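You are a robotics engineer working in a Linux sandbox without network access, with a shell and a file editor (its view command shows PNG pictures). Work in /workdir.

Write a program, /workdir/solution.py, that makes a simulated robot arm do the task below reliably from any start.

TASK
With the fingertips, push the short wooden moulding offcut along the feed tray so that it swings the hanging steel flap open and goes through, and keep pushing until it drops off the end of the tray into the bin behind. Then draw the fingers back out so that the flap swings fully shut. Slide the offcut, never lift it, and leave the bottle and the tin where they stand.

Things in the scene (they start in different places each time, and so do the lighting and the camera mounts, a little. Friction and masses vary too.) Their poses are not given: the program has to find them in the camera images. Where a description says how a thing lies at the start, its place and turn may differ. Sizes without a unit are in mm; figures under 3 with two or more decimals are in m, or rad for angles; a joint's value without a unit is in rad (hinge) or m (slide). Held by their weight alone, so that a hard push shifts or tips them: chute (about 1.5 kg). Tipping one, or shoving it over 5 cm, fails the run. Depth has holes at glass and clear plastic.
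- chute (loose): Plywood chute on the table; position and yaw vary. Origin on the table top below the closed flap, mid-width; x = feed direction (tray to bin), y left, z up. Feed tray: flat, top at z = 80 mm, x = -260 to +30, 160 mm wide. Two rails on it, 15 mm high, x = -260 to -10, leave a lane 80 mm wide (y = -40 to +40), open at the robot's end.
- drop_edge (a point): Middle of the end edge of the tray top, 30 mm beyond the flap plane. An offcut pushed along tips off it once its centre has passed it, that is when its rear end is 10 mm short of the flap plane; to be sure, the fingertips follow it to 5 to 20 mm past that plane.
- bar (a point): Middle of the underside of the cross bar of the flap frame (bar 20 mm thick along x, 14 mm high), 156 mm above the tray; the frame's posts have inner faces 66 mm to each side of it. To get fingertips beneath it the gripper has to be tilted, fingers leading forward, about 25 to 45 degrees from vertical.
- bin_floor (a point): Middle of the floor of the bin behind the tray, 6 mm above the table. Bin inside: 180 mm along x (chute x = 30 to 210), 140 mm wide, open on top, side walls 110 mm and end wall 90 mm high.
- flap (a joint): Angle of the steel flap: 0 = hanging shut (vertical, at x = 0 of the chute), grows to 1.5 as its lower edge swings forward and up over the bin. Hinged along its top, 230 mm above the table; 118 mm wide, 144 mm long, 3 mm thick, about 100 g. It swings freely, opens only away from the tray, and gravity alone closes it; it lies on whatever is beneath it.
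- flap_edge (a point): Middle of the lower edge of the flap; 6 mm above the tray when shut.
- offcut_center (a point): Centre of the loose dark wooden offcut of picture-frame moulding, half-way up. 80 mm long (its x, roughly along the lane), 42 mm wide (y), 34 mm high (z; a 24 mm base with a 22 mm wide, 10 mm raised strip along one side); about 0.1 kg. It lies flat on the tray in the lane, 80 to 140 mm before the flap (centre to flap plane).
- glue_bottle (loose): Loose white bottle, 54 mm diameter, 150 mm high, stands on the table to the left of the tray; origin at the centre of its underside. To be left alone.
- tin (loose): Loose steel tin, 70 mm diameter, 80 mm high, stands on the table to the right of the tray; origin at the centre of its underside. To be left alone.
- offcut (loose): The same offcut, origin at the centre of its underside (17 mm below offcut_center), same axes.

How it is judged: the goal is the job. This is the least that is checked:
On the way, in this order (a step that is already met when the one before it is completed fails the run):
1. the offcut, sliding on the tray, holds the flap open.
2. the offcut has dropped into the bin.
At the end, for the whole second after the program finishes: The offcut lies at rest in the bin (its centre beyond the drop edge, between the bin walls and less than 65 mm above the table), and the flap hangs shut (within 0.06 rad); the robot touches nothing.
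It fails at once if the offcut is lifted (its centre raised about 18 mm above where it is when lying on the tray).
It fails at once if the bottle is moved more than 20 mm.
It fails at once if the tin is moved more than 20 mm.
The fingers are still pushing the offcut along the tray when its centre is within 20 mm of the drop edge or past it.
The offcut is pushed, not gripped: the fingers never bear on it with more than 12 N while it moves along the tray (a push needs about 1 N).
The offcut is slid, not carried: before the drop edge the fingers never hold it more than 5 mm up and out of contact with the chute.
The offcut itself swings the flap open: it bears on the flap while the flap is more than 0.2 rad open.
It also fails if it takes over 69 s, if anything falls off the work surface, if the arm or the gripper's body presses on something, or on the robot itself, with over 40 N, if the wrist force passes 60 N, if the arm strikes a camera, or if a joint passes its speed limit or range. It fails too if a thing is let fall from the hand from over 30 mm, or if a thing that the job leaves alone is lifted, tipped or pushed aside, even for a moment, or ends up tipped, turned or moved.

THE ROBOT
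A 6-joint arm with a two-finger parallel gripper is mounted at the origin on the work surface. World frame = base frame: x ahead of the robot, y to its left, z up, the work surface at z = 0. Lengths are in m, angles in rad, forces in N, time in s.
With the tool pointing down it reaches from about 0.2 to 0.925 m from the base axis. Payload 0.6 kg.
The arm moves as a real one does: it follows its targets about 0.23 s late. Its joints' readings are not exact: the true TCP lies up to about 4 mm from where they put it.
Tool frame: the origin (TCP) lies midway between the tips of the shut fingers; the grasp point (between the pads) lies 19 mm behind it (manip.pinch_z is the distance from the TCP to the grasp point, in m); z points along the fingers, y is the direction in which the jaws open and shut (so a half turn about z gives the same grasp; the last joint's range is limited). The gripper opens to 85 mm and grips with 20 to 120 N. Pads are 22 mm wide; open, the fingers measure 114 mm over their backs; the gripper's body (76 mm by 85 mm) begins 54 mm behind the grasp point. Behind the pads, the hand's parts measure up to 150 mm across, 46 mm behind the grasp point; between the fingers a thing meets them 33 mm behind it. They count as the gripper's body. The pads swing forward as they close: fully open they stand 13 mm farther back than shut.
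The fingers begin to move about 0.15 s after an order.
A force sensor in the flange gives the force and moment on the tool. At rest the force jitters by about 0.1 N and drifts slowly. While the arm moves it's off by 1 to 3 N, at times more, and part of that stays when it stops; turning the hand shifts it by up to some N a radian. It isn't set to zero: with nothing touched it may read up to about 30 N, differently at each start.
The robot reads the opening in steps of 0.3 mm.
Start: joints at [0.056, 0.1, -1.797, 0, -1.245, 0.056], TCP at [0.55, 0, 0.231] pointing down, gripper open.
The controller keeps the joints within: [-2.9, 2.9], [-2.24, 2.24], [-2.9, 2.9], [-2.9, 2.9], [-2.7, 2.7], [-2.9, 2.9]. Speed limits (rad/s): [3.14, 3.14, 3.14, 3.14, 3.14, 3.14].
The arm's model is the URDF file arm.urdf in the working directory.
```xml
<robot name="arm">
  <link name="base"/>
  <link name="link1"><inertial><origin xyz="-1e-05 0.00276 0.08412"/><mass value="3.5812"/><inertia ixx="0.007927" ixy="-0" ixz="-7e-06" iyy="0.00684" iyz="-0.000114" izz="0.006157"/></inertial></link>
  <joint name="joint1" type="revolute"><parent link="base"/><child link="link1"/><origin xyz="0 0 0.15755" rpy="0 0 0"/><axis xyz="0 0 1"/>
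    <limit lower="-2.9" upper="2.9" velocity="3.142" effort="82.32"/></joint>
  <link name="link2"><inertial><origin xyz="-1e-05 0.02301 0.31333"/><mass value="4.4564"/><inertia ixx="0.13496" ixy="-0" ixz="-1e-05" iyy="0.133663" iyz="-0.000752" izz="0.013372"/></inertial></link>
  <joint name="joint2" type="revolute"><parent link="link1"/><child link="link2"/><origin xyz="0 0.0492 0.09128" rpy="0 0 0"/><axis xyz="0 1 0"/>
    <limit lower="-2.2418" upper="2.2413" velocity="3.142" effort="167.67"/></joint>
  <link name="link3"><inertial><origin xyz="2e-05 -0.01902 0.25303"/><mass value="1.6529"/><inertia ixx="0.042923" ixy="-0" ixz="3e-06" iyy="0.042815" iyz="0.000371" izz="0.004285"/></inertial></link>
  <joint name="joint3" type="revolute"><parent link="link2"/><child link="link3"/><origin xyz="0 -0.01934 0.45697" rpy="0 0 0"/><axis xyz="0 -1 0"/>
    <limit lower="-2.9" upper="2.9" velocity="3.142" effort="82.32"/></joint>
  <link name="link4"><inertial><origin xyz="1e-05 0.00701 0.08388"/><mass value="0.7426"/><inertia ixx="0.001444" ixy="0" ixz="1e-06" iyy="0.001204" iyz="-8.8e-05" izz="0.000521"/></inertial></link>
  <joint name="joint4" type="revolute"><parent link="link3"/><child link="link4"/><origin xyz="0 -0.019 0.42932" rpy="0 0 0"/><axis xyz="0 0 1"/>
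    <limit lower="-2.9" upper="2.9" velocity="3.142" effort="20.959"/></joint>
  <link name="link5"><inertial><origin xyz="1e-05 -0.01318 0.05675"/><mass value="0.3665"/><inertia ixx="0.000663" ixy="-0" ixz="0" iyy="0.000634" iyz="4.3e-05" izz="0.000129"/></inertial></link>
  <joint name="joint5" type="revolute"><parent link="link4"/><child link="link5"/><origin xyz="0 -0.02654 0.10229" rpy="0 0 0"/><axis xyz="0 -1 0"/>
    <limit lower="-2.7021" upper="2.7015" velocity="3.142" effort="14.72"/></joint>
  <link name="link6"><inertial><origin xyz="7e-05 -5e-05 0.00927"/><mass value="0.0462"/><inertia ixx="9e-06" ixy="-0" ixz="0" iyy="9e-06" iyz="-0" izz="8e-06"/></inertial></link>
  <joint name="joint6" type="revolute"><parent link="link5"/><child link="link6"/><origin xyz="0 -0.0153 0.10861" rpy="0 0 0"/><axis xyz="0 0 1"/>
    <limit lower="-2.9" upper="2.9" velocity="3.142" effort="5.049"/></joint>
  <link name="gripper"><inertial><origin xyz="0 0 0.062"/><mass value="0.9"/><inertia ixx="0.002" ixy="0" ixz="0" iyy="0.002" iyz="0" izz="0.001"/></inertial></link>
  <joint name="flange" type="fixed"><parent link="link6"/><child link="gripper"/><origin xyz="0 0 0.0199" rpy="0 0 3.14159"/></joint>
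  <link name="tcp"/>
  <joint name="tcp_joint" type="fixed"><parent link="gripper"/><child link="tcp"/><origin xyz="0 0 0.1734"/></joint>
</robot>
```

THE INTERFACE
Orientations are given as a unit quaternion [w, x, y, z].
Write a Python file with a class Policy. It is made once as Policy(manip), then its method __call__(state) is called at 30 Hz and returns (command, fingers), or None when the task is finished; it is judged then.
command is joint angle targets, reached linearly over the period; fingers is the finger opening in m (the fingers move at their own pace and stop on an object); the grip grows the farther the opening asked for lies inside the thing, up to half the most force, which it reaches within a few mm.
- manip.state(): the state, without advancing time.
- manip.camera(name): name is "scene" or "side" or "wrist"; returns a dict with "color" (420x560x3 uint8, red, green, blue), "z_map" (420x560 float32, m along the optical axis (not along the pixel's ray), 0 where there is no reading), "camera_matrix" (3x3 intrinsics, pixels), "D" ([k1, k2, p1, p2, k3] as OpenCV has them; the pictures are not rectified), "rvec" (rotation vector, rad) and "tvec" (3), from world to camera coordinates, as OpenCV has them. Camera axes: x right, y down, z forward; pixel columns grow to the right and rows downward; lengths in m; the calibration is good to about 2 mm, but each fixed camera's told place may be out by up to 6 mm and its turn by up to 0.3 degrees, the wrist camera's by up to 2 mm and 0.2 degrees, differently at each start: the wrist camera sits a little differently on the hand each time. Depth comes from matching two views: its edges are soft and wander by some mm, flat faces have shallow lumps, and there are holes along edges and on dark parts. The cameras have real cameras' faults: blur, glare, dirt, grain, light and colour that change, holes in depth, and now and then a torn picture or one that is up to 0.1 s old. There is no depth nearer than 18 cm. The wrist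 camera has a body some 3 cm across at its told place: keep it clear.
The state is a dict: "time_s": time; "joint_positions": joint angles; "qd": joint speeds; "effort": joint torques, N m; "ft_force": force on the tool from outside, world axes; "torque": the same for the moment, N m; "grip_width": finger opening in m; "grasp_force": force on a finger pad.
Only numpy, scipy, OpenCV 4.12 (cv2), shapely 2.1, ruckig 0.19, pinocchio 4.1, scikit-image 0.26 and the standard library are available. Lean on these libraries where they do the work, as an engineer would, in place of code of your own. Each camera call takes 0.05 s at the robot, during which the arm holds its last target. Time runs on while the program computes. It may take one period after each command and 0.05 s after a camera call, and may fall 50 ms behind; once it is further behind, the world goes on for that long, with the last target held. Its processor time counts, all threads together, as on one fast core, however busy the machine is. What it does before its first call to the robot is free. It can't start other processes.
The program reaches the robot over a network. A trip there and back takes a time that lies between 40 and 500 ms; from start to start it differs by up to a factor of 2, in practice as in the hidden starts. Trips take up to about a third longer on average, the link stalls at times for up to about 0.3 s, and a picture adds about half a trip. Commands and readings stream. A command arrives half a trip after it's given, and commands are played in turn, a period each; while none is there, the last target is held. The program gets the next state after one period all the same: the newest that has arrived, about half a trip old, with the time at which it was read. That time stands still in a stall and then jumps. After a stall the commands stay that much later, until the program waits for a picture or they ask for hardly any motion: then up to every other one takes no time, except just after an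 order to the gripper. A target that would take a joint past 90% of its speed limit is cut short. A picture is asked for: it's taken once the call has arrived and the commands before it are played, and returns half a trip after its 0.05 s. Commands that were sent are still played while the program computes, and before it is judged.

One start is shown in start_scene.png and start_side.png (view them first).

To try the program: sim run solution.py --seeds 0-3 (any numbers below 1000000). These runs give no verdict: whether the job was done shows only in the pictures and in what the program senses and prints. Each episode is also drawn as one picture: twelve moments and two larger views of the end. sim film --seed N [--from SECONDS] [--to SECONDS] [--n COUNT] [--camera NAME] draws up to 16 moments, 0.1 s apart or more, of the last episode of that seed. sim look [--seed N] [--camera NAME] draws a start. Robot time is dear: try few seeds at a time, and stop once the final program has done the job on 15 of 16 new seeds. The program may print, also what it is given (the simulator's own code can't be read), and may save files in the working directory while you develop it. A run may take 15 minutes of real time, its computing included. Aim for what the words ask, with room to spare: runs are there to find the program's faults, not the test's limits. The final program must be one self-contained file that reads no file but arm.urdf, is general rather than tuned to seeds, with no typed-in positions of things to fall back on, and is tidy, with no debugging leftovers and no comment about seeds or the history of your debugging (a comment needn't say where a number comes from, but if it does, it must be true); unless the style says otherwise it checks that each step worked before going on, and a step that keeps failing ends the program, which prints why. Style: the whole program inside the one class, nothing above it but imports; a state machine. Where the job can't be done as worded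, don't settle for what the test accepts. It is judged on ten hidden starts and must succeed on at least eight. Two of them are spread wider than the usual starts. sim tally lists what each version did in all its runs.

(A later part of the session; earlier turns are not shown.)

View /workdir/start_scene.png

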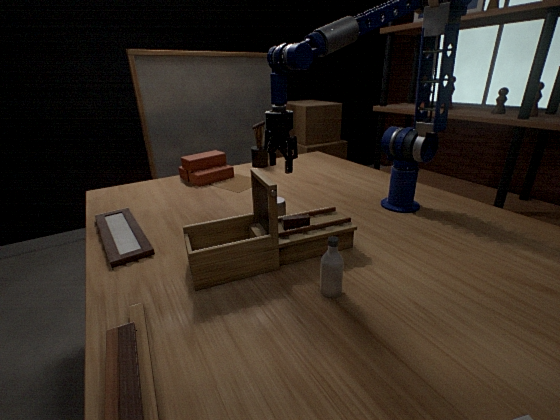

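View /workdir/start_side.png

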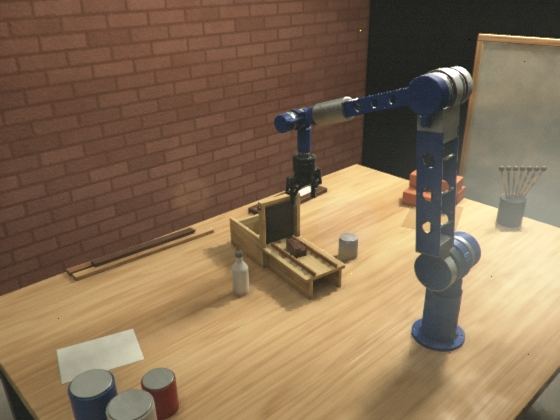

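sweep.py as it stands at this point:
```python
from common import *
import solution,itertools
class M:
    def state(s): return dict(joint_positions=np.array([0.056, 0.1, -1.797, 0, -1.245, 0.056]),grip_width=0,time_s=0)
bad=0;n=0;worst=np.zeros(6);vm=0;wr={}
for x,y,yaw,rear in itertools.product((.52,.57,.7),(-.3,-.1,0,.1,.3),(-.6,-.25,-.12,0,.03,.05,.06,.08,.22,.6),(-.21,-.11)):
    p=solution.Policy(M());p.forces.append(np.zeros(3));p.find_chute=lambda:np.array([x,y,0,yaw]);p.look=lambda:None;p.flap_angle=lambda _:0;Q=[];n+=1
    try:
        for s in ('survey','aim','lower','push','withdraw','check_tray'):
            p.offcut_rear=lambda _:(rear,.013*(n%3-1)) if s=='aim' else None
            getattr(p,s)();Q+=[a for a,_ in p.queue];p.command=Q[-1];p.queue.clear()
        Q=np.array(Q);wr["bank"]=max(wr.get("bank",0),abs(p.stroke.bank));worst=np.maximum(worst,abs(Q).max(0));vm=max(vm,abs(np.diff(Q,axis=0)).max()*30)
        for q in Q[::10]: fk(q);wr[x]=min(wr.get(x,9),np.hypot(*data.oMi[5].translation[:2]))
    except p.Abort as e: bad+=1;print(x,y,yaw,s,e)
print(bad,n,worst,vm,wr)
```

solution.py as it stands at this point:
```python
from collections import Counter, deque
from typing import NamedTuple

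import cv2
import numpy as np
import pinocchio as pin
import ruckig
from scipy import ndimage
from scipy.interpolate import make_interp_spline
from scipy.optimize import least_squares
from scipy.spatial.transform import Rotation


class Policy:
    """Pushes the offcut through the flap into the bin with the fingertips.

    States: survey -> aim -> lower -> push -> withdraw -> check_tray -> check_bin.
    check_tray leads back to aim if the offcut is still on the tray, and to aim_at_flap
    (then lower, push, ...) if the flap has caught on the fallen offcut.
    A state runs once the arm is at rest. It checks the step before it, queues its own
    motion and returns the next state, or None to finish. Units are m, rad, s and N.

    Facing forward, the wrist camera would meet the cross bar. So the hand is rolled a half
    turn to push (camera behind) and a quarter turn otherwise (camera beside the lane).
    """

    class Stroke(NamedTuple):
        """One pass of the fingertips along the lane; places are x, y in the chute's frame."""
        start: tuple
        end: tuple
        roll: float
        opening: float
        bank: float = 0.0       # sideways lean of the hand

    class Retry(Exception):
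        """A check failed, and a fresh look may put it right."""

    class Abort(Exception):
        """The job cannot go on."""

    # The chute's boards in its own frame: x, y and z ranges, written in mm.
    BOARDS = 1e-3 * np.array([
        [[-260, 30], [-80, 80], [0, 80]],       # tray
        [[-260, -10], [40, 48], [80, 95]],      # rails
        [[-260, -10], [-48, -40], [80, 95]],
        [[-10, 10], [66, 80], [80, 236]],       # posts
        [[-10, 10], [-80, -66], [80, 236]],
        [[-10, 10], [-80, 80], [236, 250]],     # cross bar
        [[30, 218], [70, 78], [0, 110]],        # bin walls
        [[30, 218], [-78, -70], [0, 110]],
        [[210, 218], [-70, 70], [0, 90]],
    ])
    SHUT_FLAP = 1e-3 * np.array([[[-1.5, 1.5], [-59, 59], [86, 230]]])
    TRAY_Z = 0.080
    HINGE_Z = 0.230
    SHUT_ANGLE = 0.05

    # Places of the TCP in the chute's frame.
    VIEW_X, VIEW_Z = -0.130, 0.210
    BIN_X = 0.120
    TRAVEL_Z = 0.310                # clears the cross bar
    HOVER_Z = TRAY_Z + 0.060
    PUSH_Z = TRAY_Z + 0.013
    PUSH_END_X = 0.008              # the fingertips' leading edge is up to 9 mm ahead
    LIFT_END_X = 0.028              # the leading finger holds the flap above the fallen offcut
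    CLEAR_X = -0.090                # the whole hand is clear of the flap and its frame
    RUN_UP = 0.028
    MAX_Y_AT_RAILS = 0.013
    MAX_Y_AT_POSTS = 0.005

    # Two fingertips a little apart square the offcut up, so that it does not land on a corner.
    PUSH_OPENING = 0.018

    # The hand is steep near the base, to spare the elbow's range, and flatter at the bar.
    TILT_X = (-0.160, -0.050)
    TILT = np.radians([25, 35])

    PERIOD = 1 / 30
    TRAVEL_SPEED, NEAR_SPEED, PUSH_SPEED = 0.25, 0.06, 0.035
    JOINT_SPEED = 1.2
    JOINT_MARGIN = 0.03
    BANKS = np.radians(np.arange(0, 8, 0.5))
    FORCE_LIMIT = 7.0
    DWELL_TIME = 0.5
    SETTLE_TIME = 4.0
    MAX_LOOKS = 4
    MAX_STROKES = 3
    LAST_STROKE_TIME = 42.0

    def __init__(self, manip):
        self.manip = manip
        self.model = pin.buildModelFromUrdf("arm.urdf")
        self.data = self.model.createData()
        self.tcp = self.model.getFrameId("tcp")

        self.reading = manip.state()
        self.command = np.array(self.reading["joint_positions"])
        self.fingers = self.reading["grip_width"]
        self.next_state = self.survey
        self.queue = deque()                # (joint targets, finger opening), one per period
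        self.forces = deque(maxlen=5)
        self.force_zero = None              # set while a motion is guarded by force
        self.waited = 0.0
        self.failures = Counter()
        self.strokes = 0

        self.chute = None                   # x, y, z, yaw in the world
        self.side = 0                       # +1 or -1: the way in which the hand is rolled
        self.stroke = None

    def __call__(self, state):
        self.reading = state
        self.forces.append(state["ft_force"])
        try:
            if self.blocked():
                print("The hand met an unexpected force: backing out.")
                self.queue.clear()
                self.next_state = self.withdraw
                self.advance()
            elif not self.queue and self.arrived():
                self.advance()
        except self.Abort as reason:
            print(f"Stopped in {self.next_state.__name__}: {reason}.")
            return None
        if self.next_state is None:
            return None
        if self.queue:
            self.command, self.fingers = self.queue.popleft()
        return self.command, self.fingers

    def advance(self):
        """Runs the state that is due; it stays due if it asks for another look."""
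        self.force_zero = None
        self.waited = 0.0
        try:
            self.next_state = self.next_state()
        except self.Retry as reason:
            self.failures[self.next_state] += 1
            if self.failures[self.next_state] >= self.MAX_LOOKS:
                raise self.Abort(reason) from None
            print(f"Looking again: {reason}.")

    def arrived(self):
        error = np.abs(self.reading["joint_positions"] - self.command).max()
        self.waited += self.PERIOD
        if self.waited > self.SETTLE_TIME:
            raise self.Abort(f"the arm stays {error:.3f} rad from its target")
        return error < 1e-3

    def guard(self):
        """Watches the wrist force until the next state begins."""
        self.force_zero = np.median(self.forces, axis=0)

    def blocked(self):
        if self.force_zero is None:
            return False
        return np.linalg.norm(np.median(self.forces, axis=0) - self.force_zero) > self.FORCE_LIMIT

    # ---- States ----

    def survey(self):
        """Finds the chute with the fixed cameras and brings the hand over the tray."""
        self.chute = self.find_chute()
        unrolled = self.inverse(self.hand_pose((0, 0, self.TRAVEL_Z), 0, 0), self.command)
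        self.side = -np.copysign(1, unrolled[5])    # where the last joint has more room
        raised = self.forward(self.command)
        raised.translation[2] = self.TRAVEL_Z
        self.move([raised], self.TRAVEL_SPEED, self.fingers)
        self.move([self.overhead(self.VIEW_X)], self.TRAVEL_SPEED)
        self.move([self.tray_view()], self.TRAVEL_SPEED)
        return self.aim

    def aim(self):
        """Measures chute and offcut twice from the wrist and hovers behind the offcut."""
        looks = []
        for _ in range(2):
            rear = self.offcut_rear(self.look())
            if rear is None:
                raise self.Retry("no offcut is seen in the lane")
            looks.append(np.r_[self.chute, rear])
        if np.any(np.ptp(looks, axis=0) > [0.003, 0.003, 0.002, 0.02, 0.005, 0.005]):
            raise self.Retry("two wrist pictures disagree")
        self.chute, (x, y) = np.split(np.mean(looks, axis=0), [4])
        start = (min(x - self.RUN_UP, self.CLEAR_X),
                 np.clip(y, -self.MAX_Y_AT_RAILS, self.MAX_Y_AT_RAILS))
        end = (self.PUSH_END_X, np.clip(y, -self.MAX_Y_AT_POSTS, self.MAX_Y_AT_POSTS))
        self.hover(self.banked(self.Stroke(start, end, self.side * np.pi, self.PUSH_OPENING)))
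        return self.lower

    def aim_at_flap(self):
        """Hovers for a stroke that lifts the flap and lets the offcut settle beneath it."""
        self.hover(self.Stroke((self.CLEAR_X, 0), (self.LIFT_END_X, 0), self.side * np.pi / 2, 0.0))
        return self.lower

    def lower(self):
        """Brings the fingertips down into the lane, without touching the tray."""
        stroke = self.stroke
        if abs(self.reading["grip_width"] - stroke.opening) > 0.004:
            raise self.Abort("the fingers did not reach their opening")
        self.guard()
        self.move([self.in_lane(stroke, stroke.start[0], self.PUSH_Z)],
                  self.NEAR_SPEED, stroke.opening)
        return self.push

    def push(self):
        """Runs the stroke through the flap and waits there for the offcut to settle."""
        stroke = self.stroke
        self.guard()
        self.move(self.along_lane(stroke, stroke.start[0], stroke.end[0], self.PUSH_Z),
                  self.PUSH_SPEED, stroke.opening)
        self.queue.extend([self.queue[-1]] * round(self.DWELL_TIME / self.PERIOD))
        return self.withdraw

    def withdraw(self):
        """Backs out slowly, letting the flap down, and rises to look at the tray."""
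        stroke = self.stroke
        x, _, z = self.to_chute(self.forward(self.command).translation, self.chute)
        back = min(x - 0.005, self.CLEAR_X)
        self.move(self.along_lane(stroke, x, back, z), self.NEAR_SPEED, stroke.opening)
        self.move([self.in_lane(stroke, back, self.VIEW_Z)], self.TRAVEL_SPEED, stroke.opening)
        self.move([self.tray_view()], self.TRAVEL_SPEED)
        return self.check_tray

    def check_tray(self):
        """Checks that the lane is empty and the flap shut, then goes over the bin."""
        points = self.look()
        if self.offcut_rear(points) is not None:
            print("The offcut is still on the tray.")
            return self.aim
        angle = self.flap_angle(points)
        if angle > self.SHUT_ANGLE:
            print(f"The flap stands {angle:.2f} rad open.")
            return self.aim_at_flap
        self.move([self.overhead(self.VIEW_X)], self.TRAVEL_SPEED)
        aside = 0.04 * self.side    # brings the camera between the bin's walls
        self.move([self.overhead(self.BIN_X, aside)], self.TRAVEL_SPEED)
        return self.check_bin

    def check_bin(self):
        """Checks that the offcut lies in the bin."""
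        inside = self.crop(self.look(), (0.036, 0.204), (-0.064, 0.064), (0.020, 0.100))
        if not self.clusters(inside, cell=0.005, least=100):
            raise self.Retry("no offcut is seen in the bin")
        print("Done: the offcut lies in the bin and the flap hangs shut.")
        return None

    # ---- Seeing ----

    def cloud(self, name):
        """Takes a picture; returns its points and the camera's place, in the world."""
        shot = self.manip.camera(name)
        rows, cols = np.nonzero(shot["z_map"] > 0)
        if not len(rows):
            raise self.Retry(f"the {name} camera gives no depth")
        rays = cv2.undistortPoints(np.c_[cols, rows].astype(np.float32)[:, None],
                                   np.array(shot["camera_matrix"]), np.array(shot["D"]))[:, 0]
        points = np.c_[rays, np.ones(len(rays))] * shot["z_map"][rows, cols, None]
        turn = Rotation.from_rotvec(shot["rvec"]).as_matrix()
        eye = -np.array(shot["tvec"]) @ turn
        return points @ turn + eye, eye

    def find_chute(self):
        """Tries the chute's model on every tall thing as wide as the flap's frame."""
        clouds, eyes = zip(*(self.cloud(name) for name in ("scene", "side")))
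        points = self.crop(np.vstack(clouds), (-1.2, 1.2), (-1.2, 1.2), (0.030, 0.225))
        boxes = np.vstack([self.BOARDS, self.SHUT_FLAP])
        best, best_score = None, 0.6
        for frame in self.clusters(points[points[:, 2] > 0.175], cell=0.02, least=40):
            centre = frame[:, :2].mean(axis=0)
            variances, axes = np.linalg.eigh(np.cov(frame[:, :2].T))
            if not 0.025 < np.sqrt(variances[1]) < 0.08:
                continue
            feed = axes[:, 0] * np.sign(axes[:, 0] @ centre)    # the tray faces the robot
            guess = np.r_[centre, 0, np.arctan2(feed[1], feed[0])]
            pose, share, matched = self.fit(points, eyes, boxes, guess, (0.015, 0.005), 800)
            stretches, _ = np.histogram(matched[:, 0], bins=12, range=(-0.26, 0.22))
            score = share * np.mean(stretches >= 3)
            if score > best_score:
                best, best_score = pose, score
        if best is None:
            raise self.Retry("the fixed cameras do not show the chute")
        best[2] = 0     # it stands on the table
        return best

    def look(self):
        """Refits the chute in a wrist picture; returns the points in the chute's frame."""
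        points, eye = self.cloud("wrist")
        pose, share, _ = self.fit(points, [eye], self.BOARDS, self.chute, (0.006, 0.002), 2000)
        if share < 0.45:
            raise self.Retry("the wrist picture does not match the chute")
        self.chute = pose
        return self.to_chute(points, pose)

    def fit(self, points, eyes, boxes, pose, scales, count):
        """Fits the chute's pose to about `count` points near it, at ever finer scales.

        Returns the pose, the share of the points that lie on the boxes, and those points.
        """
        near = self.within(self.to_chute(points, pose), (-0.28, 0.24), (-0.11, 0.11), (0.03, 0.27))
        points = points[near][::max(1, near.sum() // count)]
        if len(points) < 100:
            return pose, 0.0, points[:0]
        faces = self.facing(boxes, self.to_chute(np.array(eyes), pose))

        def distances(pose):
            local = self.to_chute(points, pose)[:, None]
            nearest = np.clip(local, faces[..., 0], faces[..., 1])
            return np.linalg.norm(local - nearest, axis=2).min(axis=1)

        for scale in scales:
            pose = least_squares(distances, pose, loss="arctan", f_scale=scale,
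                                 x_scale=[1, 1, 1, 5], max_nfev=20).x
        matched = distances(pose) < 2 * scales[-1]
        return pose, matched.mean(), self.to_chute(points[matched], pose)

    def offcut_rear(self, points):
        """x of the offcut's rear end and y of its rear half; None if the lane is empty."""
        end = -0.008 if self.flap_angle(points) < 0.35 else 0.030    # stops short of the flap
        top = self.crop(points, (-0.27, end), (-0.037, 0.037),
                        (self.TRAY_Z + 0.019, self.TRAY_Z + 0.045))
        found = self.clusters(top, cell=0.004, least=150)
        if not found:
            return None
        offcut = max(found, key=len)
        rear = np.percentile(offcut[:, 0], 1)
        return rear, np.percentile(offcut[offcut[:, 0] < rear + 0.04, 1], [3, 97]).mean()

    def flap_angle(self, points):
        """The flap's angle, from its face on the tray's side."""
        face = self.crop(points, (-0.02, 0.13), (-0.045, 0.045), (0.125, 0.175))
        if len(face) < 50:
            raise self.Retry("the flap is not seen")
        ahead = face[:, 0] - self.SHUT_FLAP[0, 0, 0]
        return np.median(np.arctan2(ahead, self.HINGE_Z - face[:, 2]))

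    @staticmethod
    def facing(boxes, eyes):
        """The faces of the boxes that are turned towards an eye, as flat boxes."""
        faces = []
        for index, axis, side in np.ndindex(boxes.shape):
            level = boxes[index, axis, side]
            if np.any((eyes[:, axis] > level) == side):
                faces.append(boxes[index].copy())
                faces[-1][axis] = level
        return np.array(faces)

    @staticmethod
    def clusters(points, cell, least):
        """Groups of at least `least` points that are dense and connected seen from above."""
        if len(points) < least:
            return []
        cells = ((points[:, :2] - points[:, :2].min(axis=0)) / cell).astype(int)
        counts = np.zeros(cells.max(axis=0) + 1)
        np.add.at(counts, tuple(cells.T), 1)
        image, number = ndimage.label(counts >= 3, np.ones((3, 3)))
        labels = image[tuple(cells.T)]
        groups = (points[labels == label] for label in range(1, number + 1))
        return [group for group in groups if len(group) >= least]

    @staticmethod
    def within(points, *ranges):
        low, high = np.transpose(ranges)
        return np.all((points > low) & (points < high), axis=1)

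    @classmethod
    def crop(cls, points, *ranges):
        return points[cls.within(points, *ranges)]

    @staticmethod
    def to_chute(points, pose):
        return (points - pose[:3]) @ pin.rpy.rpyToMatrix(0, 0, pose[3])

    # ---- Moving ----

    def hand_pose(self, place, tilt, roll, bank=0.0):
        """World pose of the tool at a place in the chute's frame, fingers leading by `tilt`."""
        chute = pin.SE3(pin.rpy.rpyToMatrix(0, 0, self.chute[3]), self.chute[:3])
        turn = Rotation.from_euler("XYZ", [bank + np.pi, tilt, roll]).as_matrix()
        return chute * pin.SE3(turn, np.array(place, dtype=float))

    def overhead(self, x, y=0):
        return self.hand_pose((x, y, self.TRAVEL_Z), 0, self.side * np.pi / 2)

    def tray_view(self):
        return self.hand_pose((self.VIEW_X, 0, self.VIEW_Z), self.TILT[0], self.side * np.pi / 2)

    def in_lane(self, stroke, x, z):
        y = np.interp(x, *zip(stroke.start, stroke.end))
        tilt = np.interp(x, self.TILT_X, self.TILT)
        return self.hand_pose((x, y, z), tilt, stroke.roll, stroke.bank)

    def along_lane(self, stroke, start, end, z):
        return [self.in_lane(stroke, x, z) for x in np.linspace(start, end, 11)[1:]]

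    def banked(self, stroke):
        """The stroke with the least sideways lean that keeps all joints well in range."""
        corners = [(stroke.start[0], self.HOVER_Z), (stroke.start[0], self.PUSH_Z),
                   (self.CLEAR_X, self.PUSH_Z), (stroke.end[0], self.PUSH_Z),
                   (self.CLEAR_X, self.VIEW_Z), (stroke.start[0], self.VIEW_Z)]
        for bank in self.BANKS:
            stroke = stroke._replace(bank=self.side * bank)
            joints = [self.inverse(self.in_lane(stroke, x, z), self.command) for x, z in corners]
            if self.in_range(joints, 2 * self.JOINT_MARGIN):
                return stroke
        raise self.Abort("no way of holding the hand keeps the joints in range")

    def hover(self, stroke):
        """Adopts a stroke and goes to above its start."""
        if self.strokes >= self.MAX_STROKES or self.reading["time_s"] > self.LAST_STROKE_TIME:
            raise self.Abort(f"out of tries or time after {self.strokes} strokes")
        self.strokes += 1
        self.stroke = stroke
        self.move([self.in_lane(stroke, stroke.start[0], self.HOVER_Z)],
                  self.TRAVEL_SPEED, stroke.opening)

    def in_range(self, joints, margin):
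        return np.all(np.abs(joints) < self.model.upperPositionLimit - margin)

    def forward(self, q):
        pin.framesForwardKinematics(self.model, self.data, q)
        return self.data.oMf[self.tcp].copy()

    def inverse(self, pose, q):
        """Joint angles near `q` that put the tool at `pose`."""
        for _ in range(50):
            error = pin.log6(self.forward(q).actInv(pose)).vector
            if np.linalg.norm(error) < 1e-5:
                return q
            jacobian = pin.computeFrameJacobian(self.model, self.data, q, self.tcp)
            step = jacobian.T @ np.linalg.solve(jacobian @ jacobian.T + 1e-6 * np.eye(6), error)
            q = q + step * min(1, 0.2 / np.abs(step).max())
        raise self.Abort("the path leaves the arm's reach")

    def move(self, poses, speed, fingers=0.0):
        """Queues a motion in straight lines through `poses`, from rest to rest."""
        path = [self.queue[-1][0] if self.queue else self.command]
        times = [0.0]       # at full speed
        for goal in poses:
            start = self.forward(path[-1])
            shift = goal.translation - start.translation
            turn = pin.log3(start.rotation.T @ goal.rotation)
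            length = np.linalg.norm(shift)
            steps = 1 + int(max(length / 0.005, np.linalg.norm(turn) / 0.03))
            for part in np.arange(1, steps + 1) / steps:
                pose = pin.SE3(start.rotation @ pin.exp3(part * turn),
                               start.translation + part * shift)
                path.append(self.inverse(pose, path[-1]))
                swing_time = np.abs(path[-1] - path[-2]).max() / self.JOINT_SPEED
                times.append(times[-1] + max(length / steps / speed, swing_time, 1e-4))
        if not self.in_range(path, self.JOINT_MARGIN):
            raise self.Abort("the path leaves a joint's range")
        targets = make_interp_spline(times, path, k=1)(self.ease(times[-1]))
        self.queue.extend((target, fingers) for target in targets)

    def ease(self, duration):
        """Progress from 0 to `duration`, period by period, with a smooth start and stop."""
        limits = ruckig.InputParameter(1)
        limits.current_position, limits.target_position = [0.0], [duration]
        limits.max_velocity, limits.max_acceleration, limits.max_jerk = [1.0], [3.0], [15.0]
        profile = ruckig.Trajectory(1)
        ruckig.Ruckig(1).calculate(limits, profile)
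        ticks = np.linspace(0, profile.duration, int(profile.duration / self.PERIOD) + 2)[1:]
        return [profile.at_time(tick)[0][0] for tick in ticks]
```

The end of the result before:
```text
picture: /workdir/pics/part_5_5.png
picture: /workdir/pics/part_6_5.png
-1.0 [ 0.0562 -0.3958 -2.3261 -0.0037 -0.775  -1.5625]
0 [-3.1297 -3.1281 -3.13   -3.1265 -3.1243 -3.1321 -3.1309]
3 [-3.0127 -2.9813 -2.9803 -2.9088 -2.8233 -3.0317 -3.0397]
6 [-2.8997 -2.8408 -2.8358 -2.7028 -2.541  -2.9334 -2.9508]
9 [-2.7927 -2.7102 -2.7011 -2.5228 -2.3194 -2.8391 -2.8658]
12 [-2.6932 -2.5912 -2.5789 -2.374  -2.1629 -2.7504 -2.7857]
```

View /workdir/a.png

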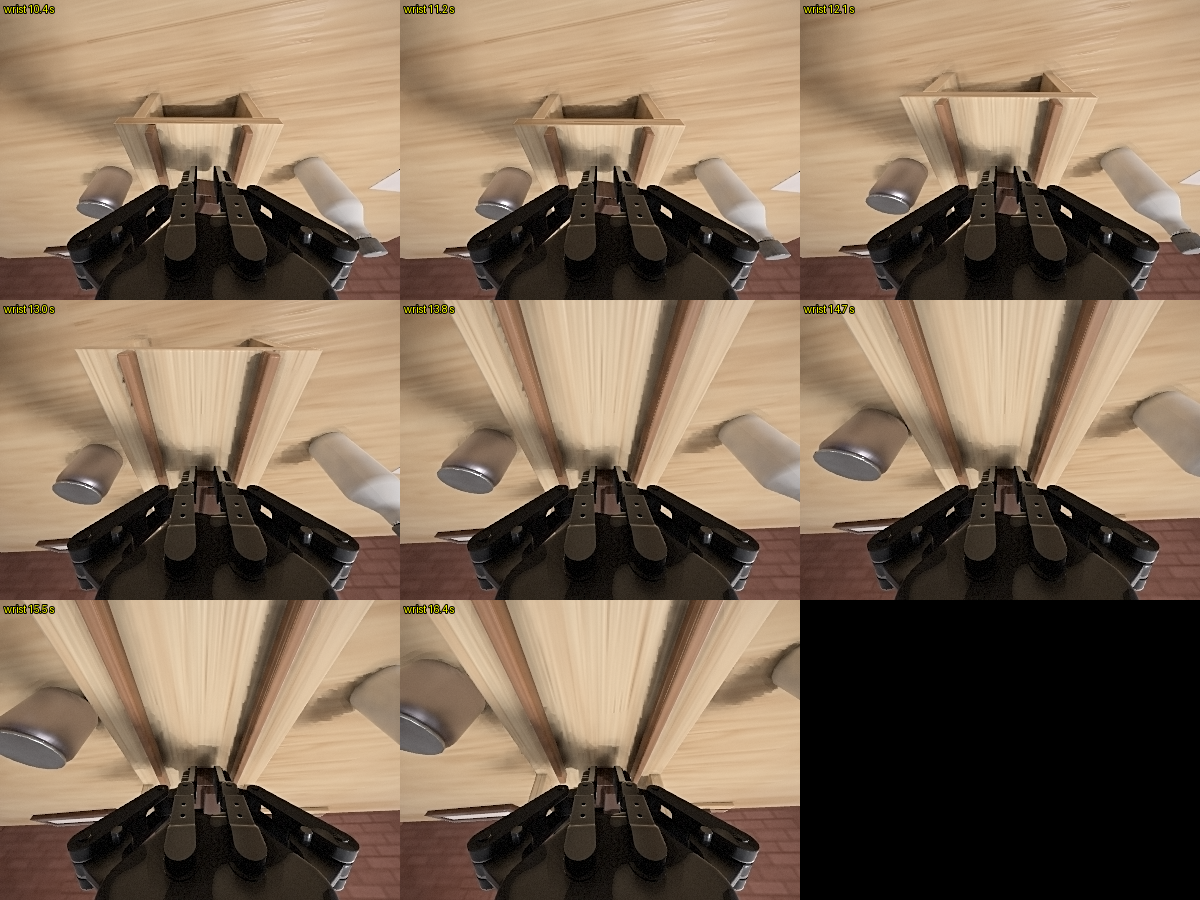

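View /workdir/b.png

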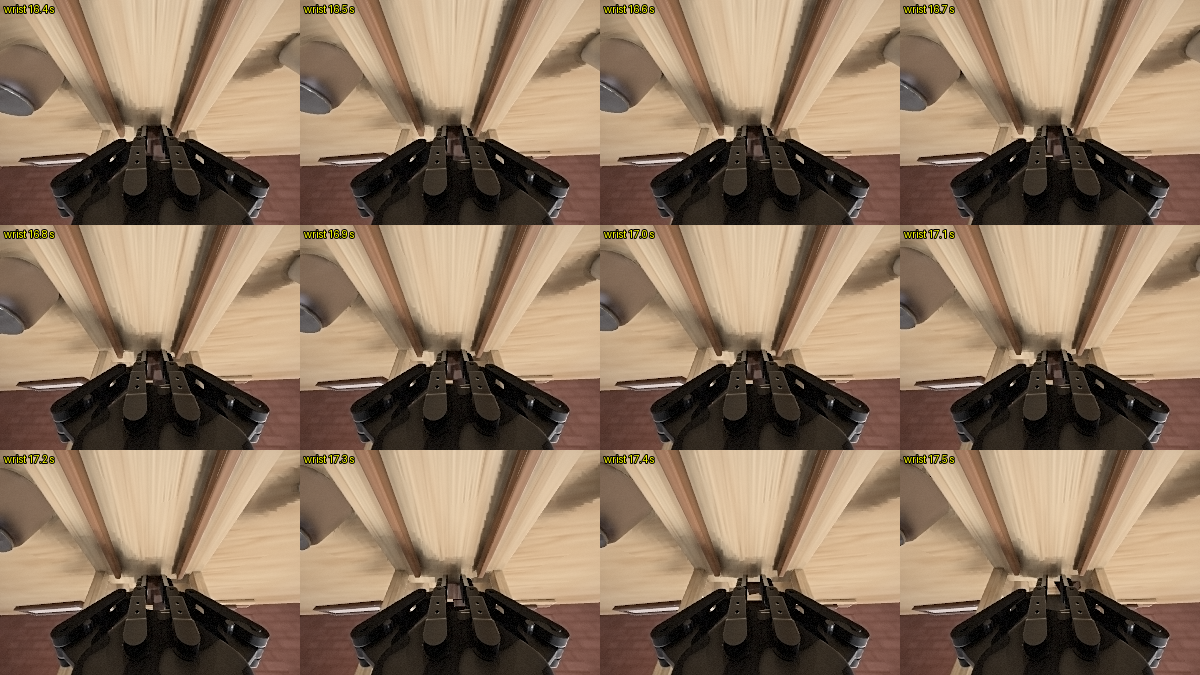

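```bash
cd /workdir; sed 's/^class Policy:/class Base:/' solution.py > dbg3.py; cat >> dbg3.py <<E

class Policy(Base):
    PUSH_END_X=-0.125
    def offcut_rear(self,points):
        top=self.crop(points,(-.27,-.008),(-.039,.039),(.101,.125));o=max(self.clusters(top,.004,150),key=len)
        c,s,a=cv2.minAreaRect(o[:,:2].astype(np.float32)*1000);print('offcut',np.round(c,1),np.round(s,1),round((a+45)%90-45,1))
        return super().offcut_rear(points)
    def check_tray(self): self.offcut_rear(self.look())
E
sim run dbg3.py --seeds 5 | grep -v -e drawn -e printed
cat > exp.txt <<'E'

class Policy(Base):
    PUSH_SPEED=0.09
    def check_tray(self):
        print('flap %.2f'%self.flap_angle(self.look()))
        self.move([self.overhead(self.VIEW_X)], .3);self.move([self.overhead(.14, .05*self.side)], .3)
        return self.b
    def b(self):
        o=max(self.clusters(self.crop(self.look(),(.034,.204),(-.066,.066),(.02,.094)),.005,50),key=len)
        print('bin',(np.percentile(o,[2,98],axis=0).T*1000).round().tolist())
E
sed 's/^class Policy:/class Base:/' solution.py | cat - exp.txt > dbg4.py; for s in 2 5; do sim run dbg4.py --seeds $s | grep -v -e drawn -e printed; done
```

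```text
seed 5: ran (20.07 s, 1.1 s of it while the program computed)
  peaks (forces smoothed over 0.04 s; joint_speed as a share of its limit): {'wrist_N': 0.6, 'joint_speed': 0.36}
    offcut [-137.5   -1.4] [42.5 81.2] -13.2
    offcut [-136.7   -1.4] [41.9 82.4] -12.9
    offcut [-77.2   8.3] [82.9 42.5] 0.0
1 run
seed 2: ran (26.17 s, 0.98 s of it while the program computed)
  peaks (forces smoothed over 0.04 s; joint_speed as a share of its limit): {'wrist_N': 1.39, 'joint_speed': 0.36}
    flap -0.00
    bin [[95.0, 170.0], [3.0, 61.0], [29.0, 41.0]]
1 run
seed 5: ran (25.36 s, 1.21 s of it while the program computed)
  peaks (forces smoothed over 0.04 s; joint_speed as a share of its limit): {'wrist_N': 1.04, 'joint_speed': 0.36}
    flap -0.00
    bin [[73.0, 114.0], [-14.0, 19.0], [41.0, 86.0]]
1 run
```

```bash
cd /workdir; cat > ed2.py <<'E'
s=open('solution.py').read()
def rep(a,b):
    global s
    assert s.count(a)==1,a
    s=s.replace(a,b)
rep('''    # Two fingertips a little apart square the offcut up, so that it does not land on a corner.
    PUSH_OPENING = 0.018
''','''    PUSH_OPENING = 0.018            # two fingertips a little apart keep the offcut square
    PUSH_SPEED = 0.09               # brisk, so that the offcut lands beyond the flap's edge
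''')
rep("TRAVEL_SPEED, NEAR_SPEED, PUSH_SPEED = 0.25, 0.06, 0.035","TRAVEL_SPEED, NEAR_SPEED = 0.25, 0.05")
rep('''        bank: float = 0.0       # sideways lean of the hand
''','''        speed: float
        slant: float = 0.0      # sideways lean and turn of the hand
''')
rep('''        self.hover(self.banked(self.Stroke(start, end, self.side * np.pi, self.PUSH_OPENING)))
''','''        stroke = self.Stroke(start, end, self.side * np.pi, self.PUSH_OPENING, self.PUSH_SPEED)
        self.hover(self.slanted(stroke))
''')
rep('''        self.hover(self.Stroke((self.CLEAR_X, 0), (self.LIFT_END_X, 0), self.side * np.pi / 2, 0.0))
''','''        self.hover(self.Stroke((self.CLEAR_X, 0), (self.LIFT_END_X, 0),
                               self.side * np.pi / 2, 0.0, self.NEAR_SPEED))
''')
rep("self.PUSH_SPEED, stroke.opening)","stroke.speed, stroke.opening)")
rep("self.in_lane(stroke, back, self.VIEW_Z)","self.in_lane(stroke, back, self.HOVER_Z)")
rep('''        turn = Rotation.from_euler("XYZ", [bank + np.pi, tilt, roll]).as_matrix()
        return chute * pin.SE3(turn,''','''        turn = (Rotation.from_euler("ZX", [slant, slant])
                * Rotation.from_euler("XYZ", [np.pi, tilt, roll]))
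        return chute * pin.SE3(turn.as_matrix(),''')
rep('''(self.CLEAR_X, self.VIEW_Z), (stroke.start[0], self.VIEW_Z)]''','''(self.CLEAR_X, self.HOVER_Z)]''')
rep("least sideways lean that","least slant that")
s=s.replace("banked","slanted").replace("bank","slant").replace("BANKS","SLANTS")
open('solution.py','w').write(s)
E
python3 ed2.py
sed -i "s/            getattr(p,s)();/            p.reading['grip_width']=p.stroke.opening if p.stroke else 0;getattr(p,s)();wr['slant']=max(wr.get('slant',0),abs(p.stroke.slant) if p.stroke else 0);/; s/wr\[\"bank\"\]=max(wr.get(\"bank\",0),abs(p.stroke.bank));//; s/'withdraw','check_tray'/'withdraw','aim_at_flap','lower','push','withdraw','check_tray'/; s/p.find_chute=lambda:np.array(\[x,y,0,yaw\]);p.look=lambda:None/p.find_chute=lambda:np.array([x,y,0,yaw+np.random.uniform(-.03,.03)]);p.look=lambda:setattr(p,'chute',np.array([x,y,0,yaw]))/" sweep.py; python3 sweep.py | tail -20
cat >> tail.txt <<'E'
    def check_bin(self):
        o=max(self.clusters(self.crop(self.look(),(.036,.204),(-.064,.064),(.02,.1)),.005,50),key=len)
        print('bin',len(o),(np.percentile(o,[2,98],axis=0).T*1000).round().tolist(),self.chute.round(3))
        return super().check_bin()
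E
sed 's/^class Policy:/class Base:/' solution.py | cat - tail.txt > dbg.py; sim run dbg.py --seeds 6-10 | grep -v -e printed
```

```text
0 300 [1.2315 0.9436 2.7985 1.0016 1.6969 2.838 ] 1.1999992068821363 {'slant': np.float64(0.11344640137963143), 0.52: np.float64(0.1511176103993796), 0.57: np.float64(0.2018332878553126), 0.7: np.float64(0.33173796539775574)}
seed 6: ran (27.44 s, 1.37 s of it while the program computed)
  peaks (forces smoothed over 0.04 s; joint_speed as a share of its limit): {'wrist_N': 0.91, 'joint_speed': 0.36}
    15.1 F 1.5 [ 0.56  -0.132  0.002 -0.087] [-1.500e-01 -3.000e-03  8.000e-03 -3.000e-03  3.142e+00  1.800e-02
      9.000e-02  9.000e-03] 0.017898
    bin 444 [[54.0, 87.0], [-30.0, 13.0], [29.0, 87.0]] [ 0.562 -0.131  0.001 -0.082]
    Done: the offcut lies in the bin and the flap hangs shut.
seed 7: ran (26.52 s, 0.94 s of it while the program computed)
  peaks (forces smoothed over 0.04 s; joint_speed as a share of its limit): {'wrist_N': 1.52, 'joint_speed': 0.36}
    14.5 F 2.5 [ 0.572  0.179 -0.    -0.189] [-0.192  0.004  0.008  0.004 -3.142  0.018  0.09  -0.   ] 0.017898
    bin 731 [[108.0, 163.0], [-20.0, 53.0], [30.0, 48.0]] [ 0.573  0.182  0.002 -0.185]
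    Done: the offcut lies in the bin and the flap hangs shut.
seed 8: ran (52.21 s, 1.32 s of it while the program computed)
  peaks (forces smoothed over 0.04 s; joint_speed as a share of its limit): {'wrist_N': 1.46, 'joint_speed': 0.36}
    14.5 F 1.8 [ 0.553  0.156 -0.001  0.202] [-1.570e-01  1.000e-03  8.000e-03  1.000e-03 -3.142e+00  1.800e-02
      9.000e-02 -0.000e+00] 0.017898
    The flap stands 0.37 rad open.
    27.9 F 1.9 [ 0.553  0.156 -0.001  0.203] [-0.09   0.     0.028  0.    -1.571  0.     0.05   0.   ] -0.0
    The flap stands 0.37 rad open.
    40.8 F 2.3 [ 0.553  0.156 -0.001  0.201] [-0.09   0.     0.028  0.    -1.571  0.     0.05   0.   ] -0.0
    bin 483 [[38.0, 72.0], [-26.0, 16.0], [28.0, 87.0]] [0.553 0.158 0.001 0.206]
    Done: the offcut lies in the bin and the flap hangs shut.
seed 9: ran (39.73 s, 0.92 s of it while the program computed)
  peaks (forces smoothed over 0.04 s; joint_speed as a share of its limit): {'wrist_N': 1.54, 'joint_speed': 0.36}
    14.5 F 1.6 [ 0.623 -0.021  0.001  0.194] [-0.181 -0.005  0.008 -0.005  3.142  0.018  0.09   0.   ] 0.017898
    The flap stands 0.37 rad open.
    28.1 F 2.4 [ 0.622 -0.021  0.001  0.195] [-0.09   0.     0.028  0.     1.571  0.     0.05   0.   ] -0.0
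    bin 478 [[45.0, 77.0], [-32.0, 8.0], [25.0, 87.0]] [ 0.623 -0.02   0.001  0.2  ]
    Done: the offcut lies in the bin and the flap hangs shut.
seed 10: ran (40.87 s, 1.33 s of it while the program computed)
  peaks (forces smoothed over 0.04 s; joint_speed as a share of its limit): {'wrist_N': 1.4, 'joint_speed': 0.36}
    15.1 F 1.3 [ 0.588 -0.012 -0.001 -0.243] [-1.640e-01  3.000e-03  8.000e-03  3.000e-03 -3.142e+00  1.800e-02
      9.000e-02 -0.000e+00] 0.017898
    The flap stands 0.35 rad open.
    28.9 F 1.6 [ 0.588 -0.012 -0.002 -0.243] [-0.09   0.     0.028  0.    -1.571  0.     0.05   0.   ] -0.0
    bin 449 [[41.0, 74.0], [-19.0, 22.0], [29.0, 86.0]] [ 0.588 -0.009  0.001 -0.238]
    Done: the offcut lies in the bin and the flap hangs shut.
seed 6 drawn, picture: /workdir/pics/film_29_6.png
seed 7 drawn, picture: /workdir/pics/film_29_7.png
seed 8 drawn, picture: /workdir/pics/film_29_8.png
seed 9 drawn, picture: /workdir/pics/film_29_9.png
seed 10 drawn, picture: /workdir/pics/film_29_10.png
5 run
```

```bash
cd /workdir; sim film --seed 8 --from 26 --to 29.75 --n 16 --camera wrist | tee o; cp $(awk '{print $2}' o) a.png;  sim film --seed 8 --from 13.4 --to 14.9 --n 16 --camera wrist | tee o; cp $(awk '{print $2}' o) b.png; python3 -c "import mujoco" ; which gcc g++ cc
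```

View /workdir/a.png

View /workdir/b.png

```text
picture: /workdir/pics/part_7_8.png
picture: /workdir/pics/part_8_8.png
which: no gcc in (/usr/local/sbin:/usr/local/bin:/usr/sbin:/usr/bin:/sbin:/bin)
which: no g++ in (/usr/local/sbin:/usr/local/bin:/usr/sbin:/usr/bin:/sbin:/bin)
which: no cc in (/usr/local/sbin:/usr/local/bin:/usr/sbin:/usr/bin:/sbin:/bin)
```

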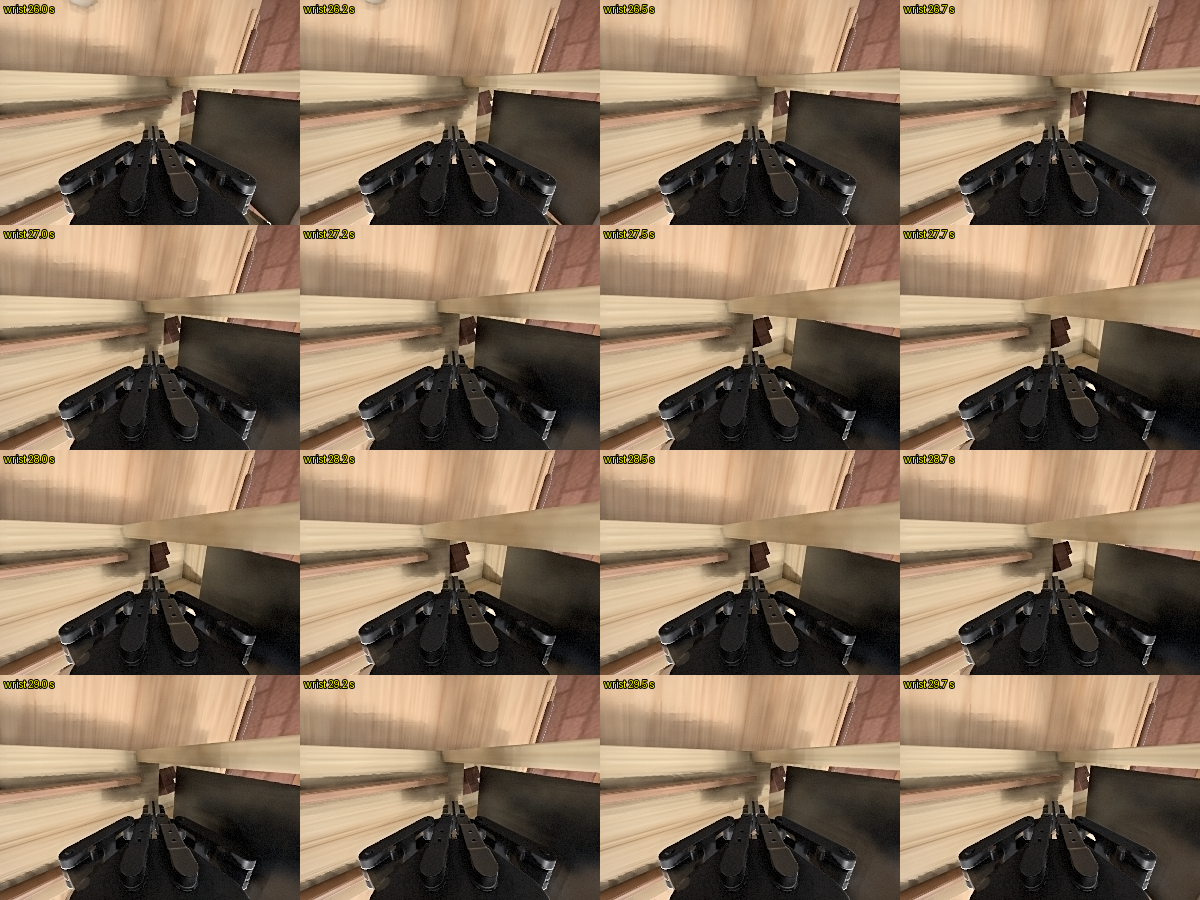

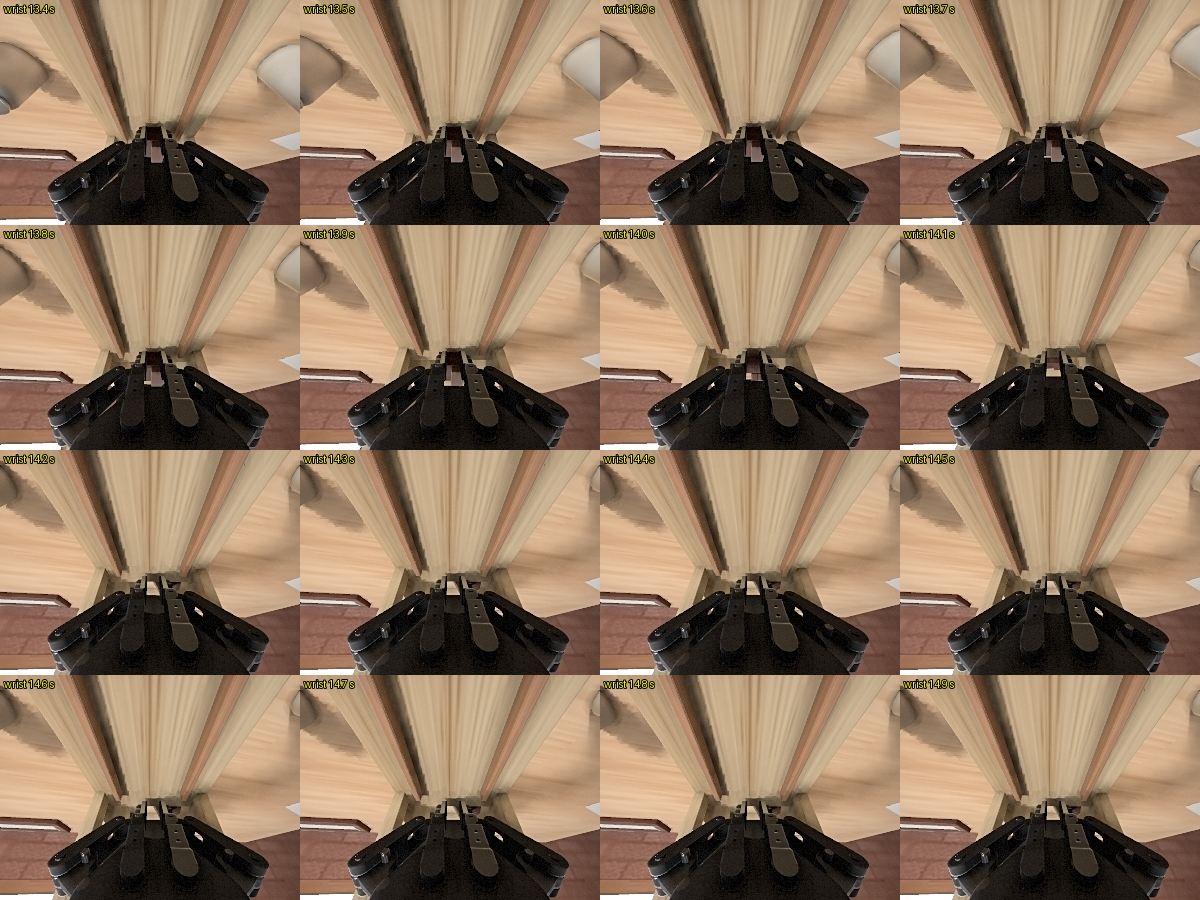

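```bash
cd /workdir; cat >> exp.txt <<'E'
    tr=[]
    def blocked(self):
        if self.next_state==self.withdraw: self.tr.append((self.reading['time_s'],*self.to_chute(self.forward(self.reading['joint_positions']).translation,self.chute),np.linalg.norm(np.median(self.forces,axis=0)-self.force_zero)))
        return super().blocked()
    def withdraw(self):
        a=np.array(self.tr);F=a[:,4].max();a=a[np.unique(a[:,0],return_index=True)[1]];v=np.gradient(a[:,1],a[:,0])
        print('v',np.interp([-.06,-.03,-.018,-.01,0],a[:,1],v).round(3),'xmax %.4f z %.4f %.4f F %.1f'%(a[:,1].max(),a[:,3].min(),a[:,3].max(),F));return super().withdraw()
E
sed 's/^class Policy:/class Base:/' solution.py | cat - exp.txt | sed 's/PUSH_SPEED=0.09/PUSH_SPEED=0.16/' > dbg4.py; cat >> dbg4.py <<'E'
    def ease(self,duration):
        if self.next_state!=self.push: return super().ease(duration)
        t=np.array(super().ease(duration+1));return np.r_[t[t<duration],duration]
E
sed 's/^class Policy:/class Base:/' solution.py | cat - exp.txt > dbg5.py; cat >> dbg5.py <<'E'
    def in_lane(self,stroke,x,z):
        T=super().in_lane(stroke,x,z);T.rotation=pin.rpy.rpyToMatrix(0,0,np.interp(x,(-.13,-.05),(0,.15)))@T.rotation;return T
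E
sim run dbg4.py --seeds 8-10 | grep -v -e drawn -e printed;sim run dbg5.py --seeds 9-10 | grep -v -e drawn -e printed
```

```text
seed 8: ran (26.1 s, 1.97 s of it while the program computed)
  peaks (forces smoothed over 0.04 s; joint_speed as a share of its limit): {'wrist_N': 0.87, 'joint_speed': 0.36}
    v [0.15  0.157 0.155 0.131 0.063] xmax 0.0077 z 0.0924 0.0933 F 1.7
    flap -0.00
    bin [[94.0, 167.0], [-11.0, 59.0], [22.0, 45.0]]
seed 9: ran (25.62 s, 1.04 s of it while the program computed)
  peaks (forces smoothed over 0.04 s; joint_speed as a share of its limit): {'wrist_N': 1.01, 'joint_speed': 0.36}
    v [0.154 0.162 0.155 0.132 0.064] xmax 0.0077 z 0.0923 0.0934 F 1.9
    flap 0.00
    bin [[90.0, 166.0], [-20.0, 41.0], [22.0, 45.0]]
seed 10: ran (25.52 s, 0.82 s of it while the program computed)
  peaks (forces smoothed over 0.04 s; joint_speed as a share of its limit): {'wrist_N': 1.05, 'joint_speed': 0.36}
    v [0.155 0.155 0.128 0.096 0.062] xmax 0.0076 z 0.0924 0.0933 F 1.4
    flap -0.00
    bin [[59.0, 99.0], [-20.0, 23.0], [28.0, 86.0]]
3 run
seed 9: ran (26.21 s, 0.99 s of it while the program computed)
  peaks (forces smoothed over 0.04 s; joint_speed as a share of its limit): {'wrist_N': 1.05, 'joint_speed': 0.36}
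    v [0.09  0.092 0.088 0.08  0.051] xmax 0.0076 z 0.0923 0.0934 F 1.6
    flap 0.00
    bin [[35.0, 67.0], [-22.0, 19.0], [25.0, 87.0]]
seed 10: ran (26.52 s, 0.72 s of it while the program computed)
  peaks (forces smoothed over 0.04 s; joint_speed as a share of its limit): {'wrist_N': 1.06, 'joint_speed': 0.36}
    v [0.078 0.089 0.087 0.079 0.051] xmax 0.0076 z 0.0924 0.0934 F 1.0
    flap -0.01
    bin [[35.0, 66.0], [-11.0, 30.0], [25.0, 86.0]]
2 run
```

```bash
cd /workdir; cat > ed3.py <<'E'
s=open('solution.py').read()
def rep(a,b):
    global s
    assert s.count(a)==1,a
    s=s.replace(a,b)
rep('''    PUSH_SPEED = 0.09               # brisk, so that the offcut lands beyond the flap's edge
''','''    LIFT_TIME = 2.5                 # for a leaning offcut to settle

    # An offcut that tips slowly lands on end beneath the flap's edge and may prop it open.
    # So the push is brisk through the flap and keeps its speed up to the drop edge.
    PUSH_SPEED = 0.17
    PUSH_RAMP = 0.13
''')
rep("PUSH_END_X = 0.008              # the fingertips' leading edge is up to 9 mm ahead","PUSH_END_X = 0.010              # the fingertips' leading edge is about 8 mm ahead")
rep("    CLEAR_X =","    FLAP_X = -0.080                 # the offcut has just met the flap\n    CLEAR_X =")
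rep("        speed: float\n","        speed: float            # through the flap\n        dwell: float            # at the end\n")
rep("    DWELL_TIME = 0.5\n","")
rep("    JOINT_SPEED = 1.2\n","    JOINT_SPEED = 1.2\n    RAMP = 0.5                      # time to reach full speed, or to stop\n")
rep('''        stroke = self.Stroke(start, end, self.side * np.pi, self.PUSH_OPENING, self.PUSH_SPEED)
''','''        stroke = self.Stroke(start, end, roll=self.side * np.pi, opening=self.PUSH_OPENING,
                             speed=self.PUSH_SPEED, dwell=0.0)
''')
rep('''(self.LIFT_END_X, 0),
                               self.side * np.pi / 2, 0.0, self.NEAR_SPEED))''','''(self.LIFT_END_X, 0), roll=self.side * np.pi / 2,
                               opening=0.0, speed=self.NEAR_SPEED, dwell=self.LIFT_TIME))''')
rep("Runs the stroke through the flap and waits there for the offcut to settle.","Runs the stroke: gently up to the flap, then through it.")
rep('''        self.move(self.along_lane(stroke, stroke.start[0], stroke.end[0], self.PUSH_Z),
                  stroke.speed, stroke.opening)
''','''        self.move(self.along_lane(stroke, stroke.start[0], self.FLAP_X, self.PUSH_Z),
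                  self.NEAR_SPEED, stroke.opening)
        self.move(self.along_lane(stroke, self.FLAP_X, stroke.end[0], self.PUSH_Z),
                  stroke.speed, stroke.opening, self.PUSH_RAMP)
''')
rep("round(self.DWELL_TIME /","round(stroke.dwell /")
rep("fingers=0.0):","fingers=0.0, ramp=RAMP):")
rep("self.ease(times[-1])","self.ease(times[-1], ramp)")
rep("def ease(self, duration):","def ease(self, duration, ramp):")
rep("        limits.max_velocity, limits.max_acceleration, limits.max_jerk = [1.0], [3.0], [15.0]\n","        limits.max_velocity = [1.0]\n        limits.max_acceleration, limits.max_jerk = [2 / ramp], [4 / ramp ** 2]\n")
open('solution.py','w').write(s)
E
python3 ed3.py; sed 's/^class Policy:/class Base:/' solution.py | cat - tail.txt > dbg.py; echo "np.set_printoptions(suppress=True,linewidth=200)" >> dbg.py; sim run dbg.py --seeds 10-15 | grep -v -e printed -e drawn
```

```text
seed 10: ran (27.66 s, 1.11 s of it while the program computed)
  peaks (forces smoothed over 0.04 s; joint_speed as a share of its limit): {'wrist_N': 0.94, 'joint_speed': 0.36}
    15.4 F 1.6 [ 0.588 -0.012 -0.001 -0.243] [-0.164  0.003  0.01   0.003 -3.142  0.018  0.17   0.    -0.   ] 0.017898
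    bin 454 [[41.0, 77.0], [-22.0, 23.0], [30.0, 86.0]] [ 0.588 -0.009  0.001 -0.238]
    Done: the offcut lies in the bin and the flap hangs shut.
seed 11: ran (26.84 s, 0.92 s of it while the program computed)
  peaks (forces smoothed over 0.04 s; joint_speed as a share of its limit): {'wrist_N': 1.02, 'joint_speed': 0.36}
    15.0 F 2.4 [ 0.558 -0.113 -0.    -0.293] [-0.178 -0.003  0.01  -0.003 -3.142  0.018  0.17   0.    -0.   ] 0.017898
    bin 955 [[85.0, 162.0], [-19.0, 32.0], [22.0, 45.0]] [ 0.559 -0.112  0.    -0.289]
    Done: the offcut lies in the bin and the flap hangs shut.
seed 12: ran (26.51 s, 0.89 s of it while the program computed)
  peaks (forces smoothed over 0.04 s; joint_speed as a share of its limit): {'wrist_N': 1.19, 'joint_speed': 0.36}
    14.9 F 1.6 [ 0.638 -0.009  0.001 -0.   ] [-0.171  0.001  0.01   0.001 -3.142  0.018  0.17   0.    -0.052] 0.017898
    bin 872 [[80.0, 157.0], [-57.0, 1.0], [22.0, 44.0]] [ 0.639 -0.008  0.003  0.005]
    Done: the offcut lies in the bin and the flap hangs shut.
seed 13: ran (27.57 s, 1.18 s of it while the program computed)
  peaks (forces smoothed over 0.04 s; joint_speed as a share of its limit): {'wrist_N': 0.9, 'joint_speed': 0.36}
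    15.5 F 2.3 [ 0.604  0.149  0.001 -0.165] [-0.19  -0.     0.01  -0.    -3.142  0.018  0.17   0.    -0.   ] 0.017898
    bin 942 [[89.0, 165.0], [-20.0, 33.0], [23.0, 44.0]] [ 0.604  0.152  0.002 -0.162]
    Done: the offcut lies in the bin and the flap hangs shut.
seed 14: ran (27.09 s, 1.01 s of it while the program computed)
  peaks (forces smoothed over 0.04 s; joint_speed as a share of its limit): {'wrist_N': 0.95, 'joint_speed': 0.36}
    15.1 F 1.2 [0.589 0.026 0.001 0.251] [-0.17  -0.002  0.01  -0.002  3.142  0.018  0.17   0.     0.   ] 0.017898
    bin 858 [[96.0, 171.0], [-13.0, 51.0], [22.0, 46.0]] [0.589 0.028 0.001 0.257]
    Done: the offcut lies in the bin and the flap hangs shut.
seed 15: ran (26.6 s, 0.82 s of it while the program computed)
  peaks (forces smoothed over 0.04 s; joint_speed as a share of its limit): {'wrist_N': 0.89, 'joint_speed': 0.36}
    15.0 F 1.6 [ 0.599  0.164  0.    -0.317] [-0.192 -0.003  0.01  -0.003 -3.142  0.018  0.17   0.    -0.   ] 0.017898
    bin 859 [[98.0, 172.0], [-13.0, 44.0], [27.0, 40.0]] [ 0.599  0.166  0.004 -0.314]
    Done: the offcut lies in the bin and the flap hangs shut.
6 run
```

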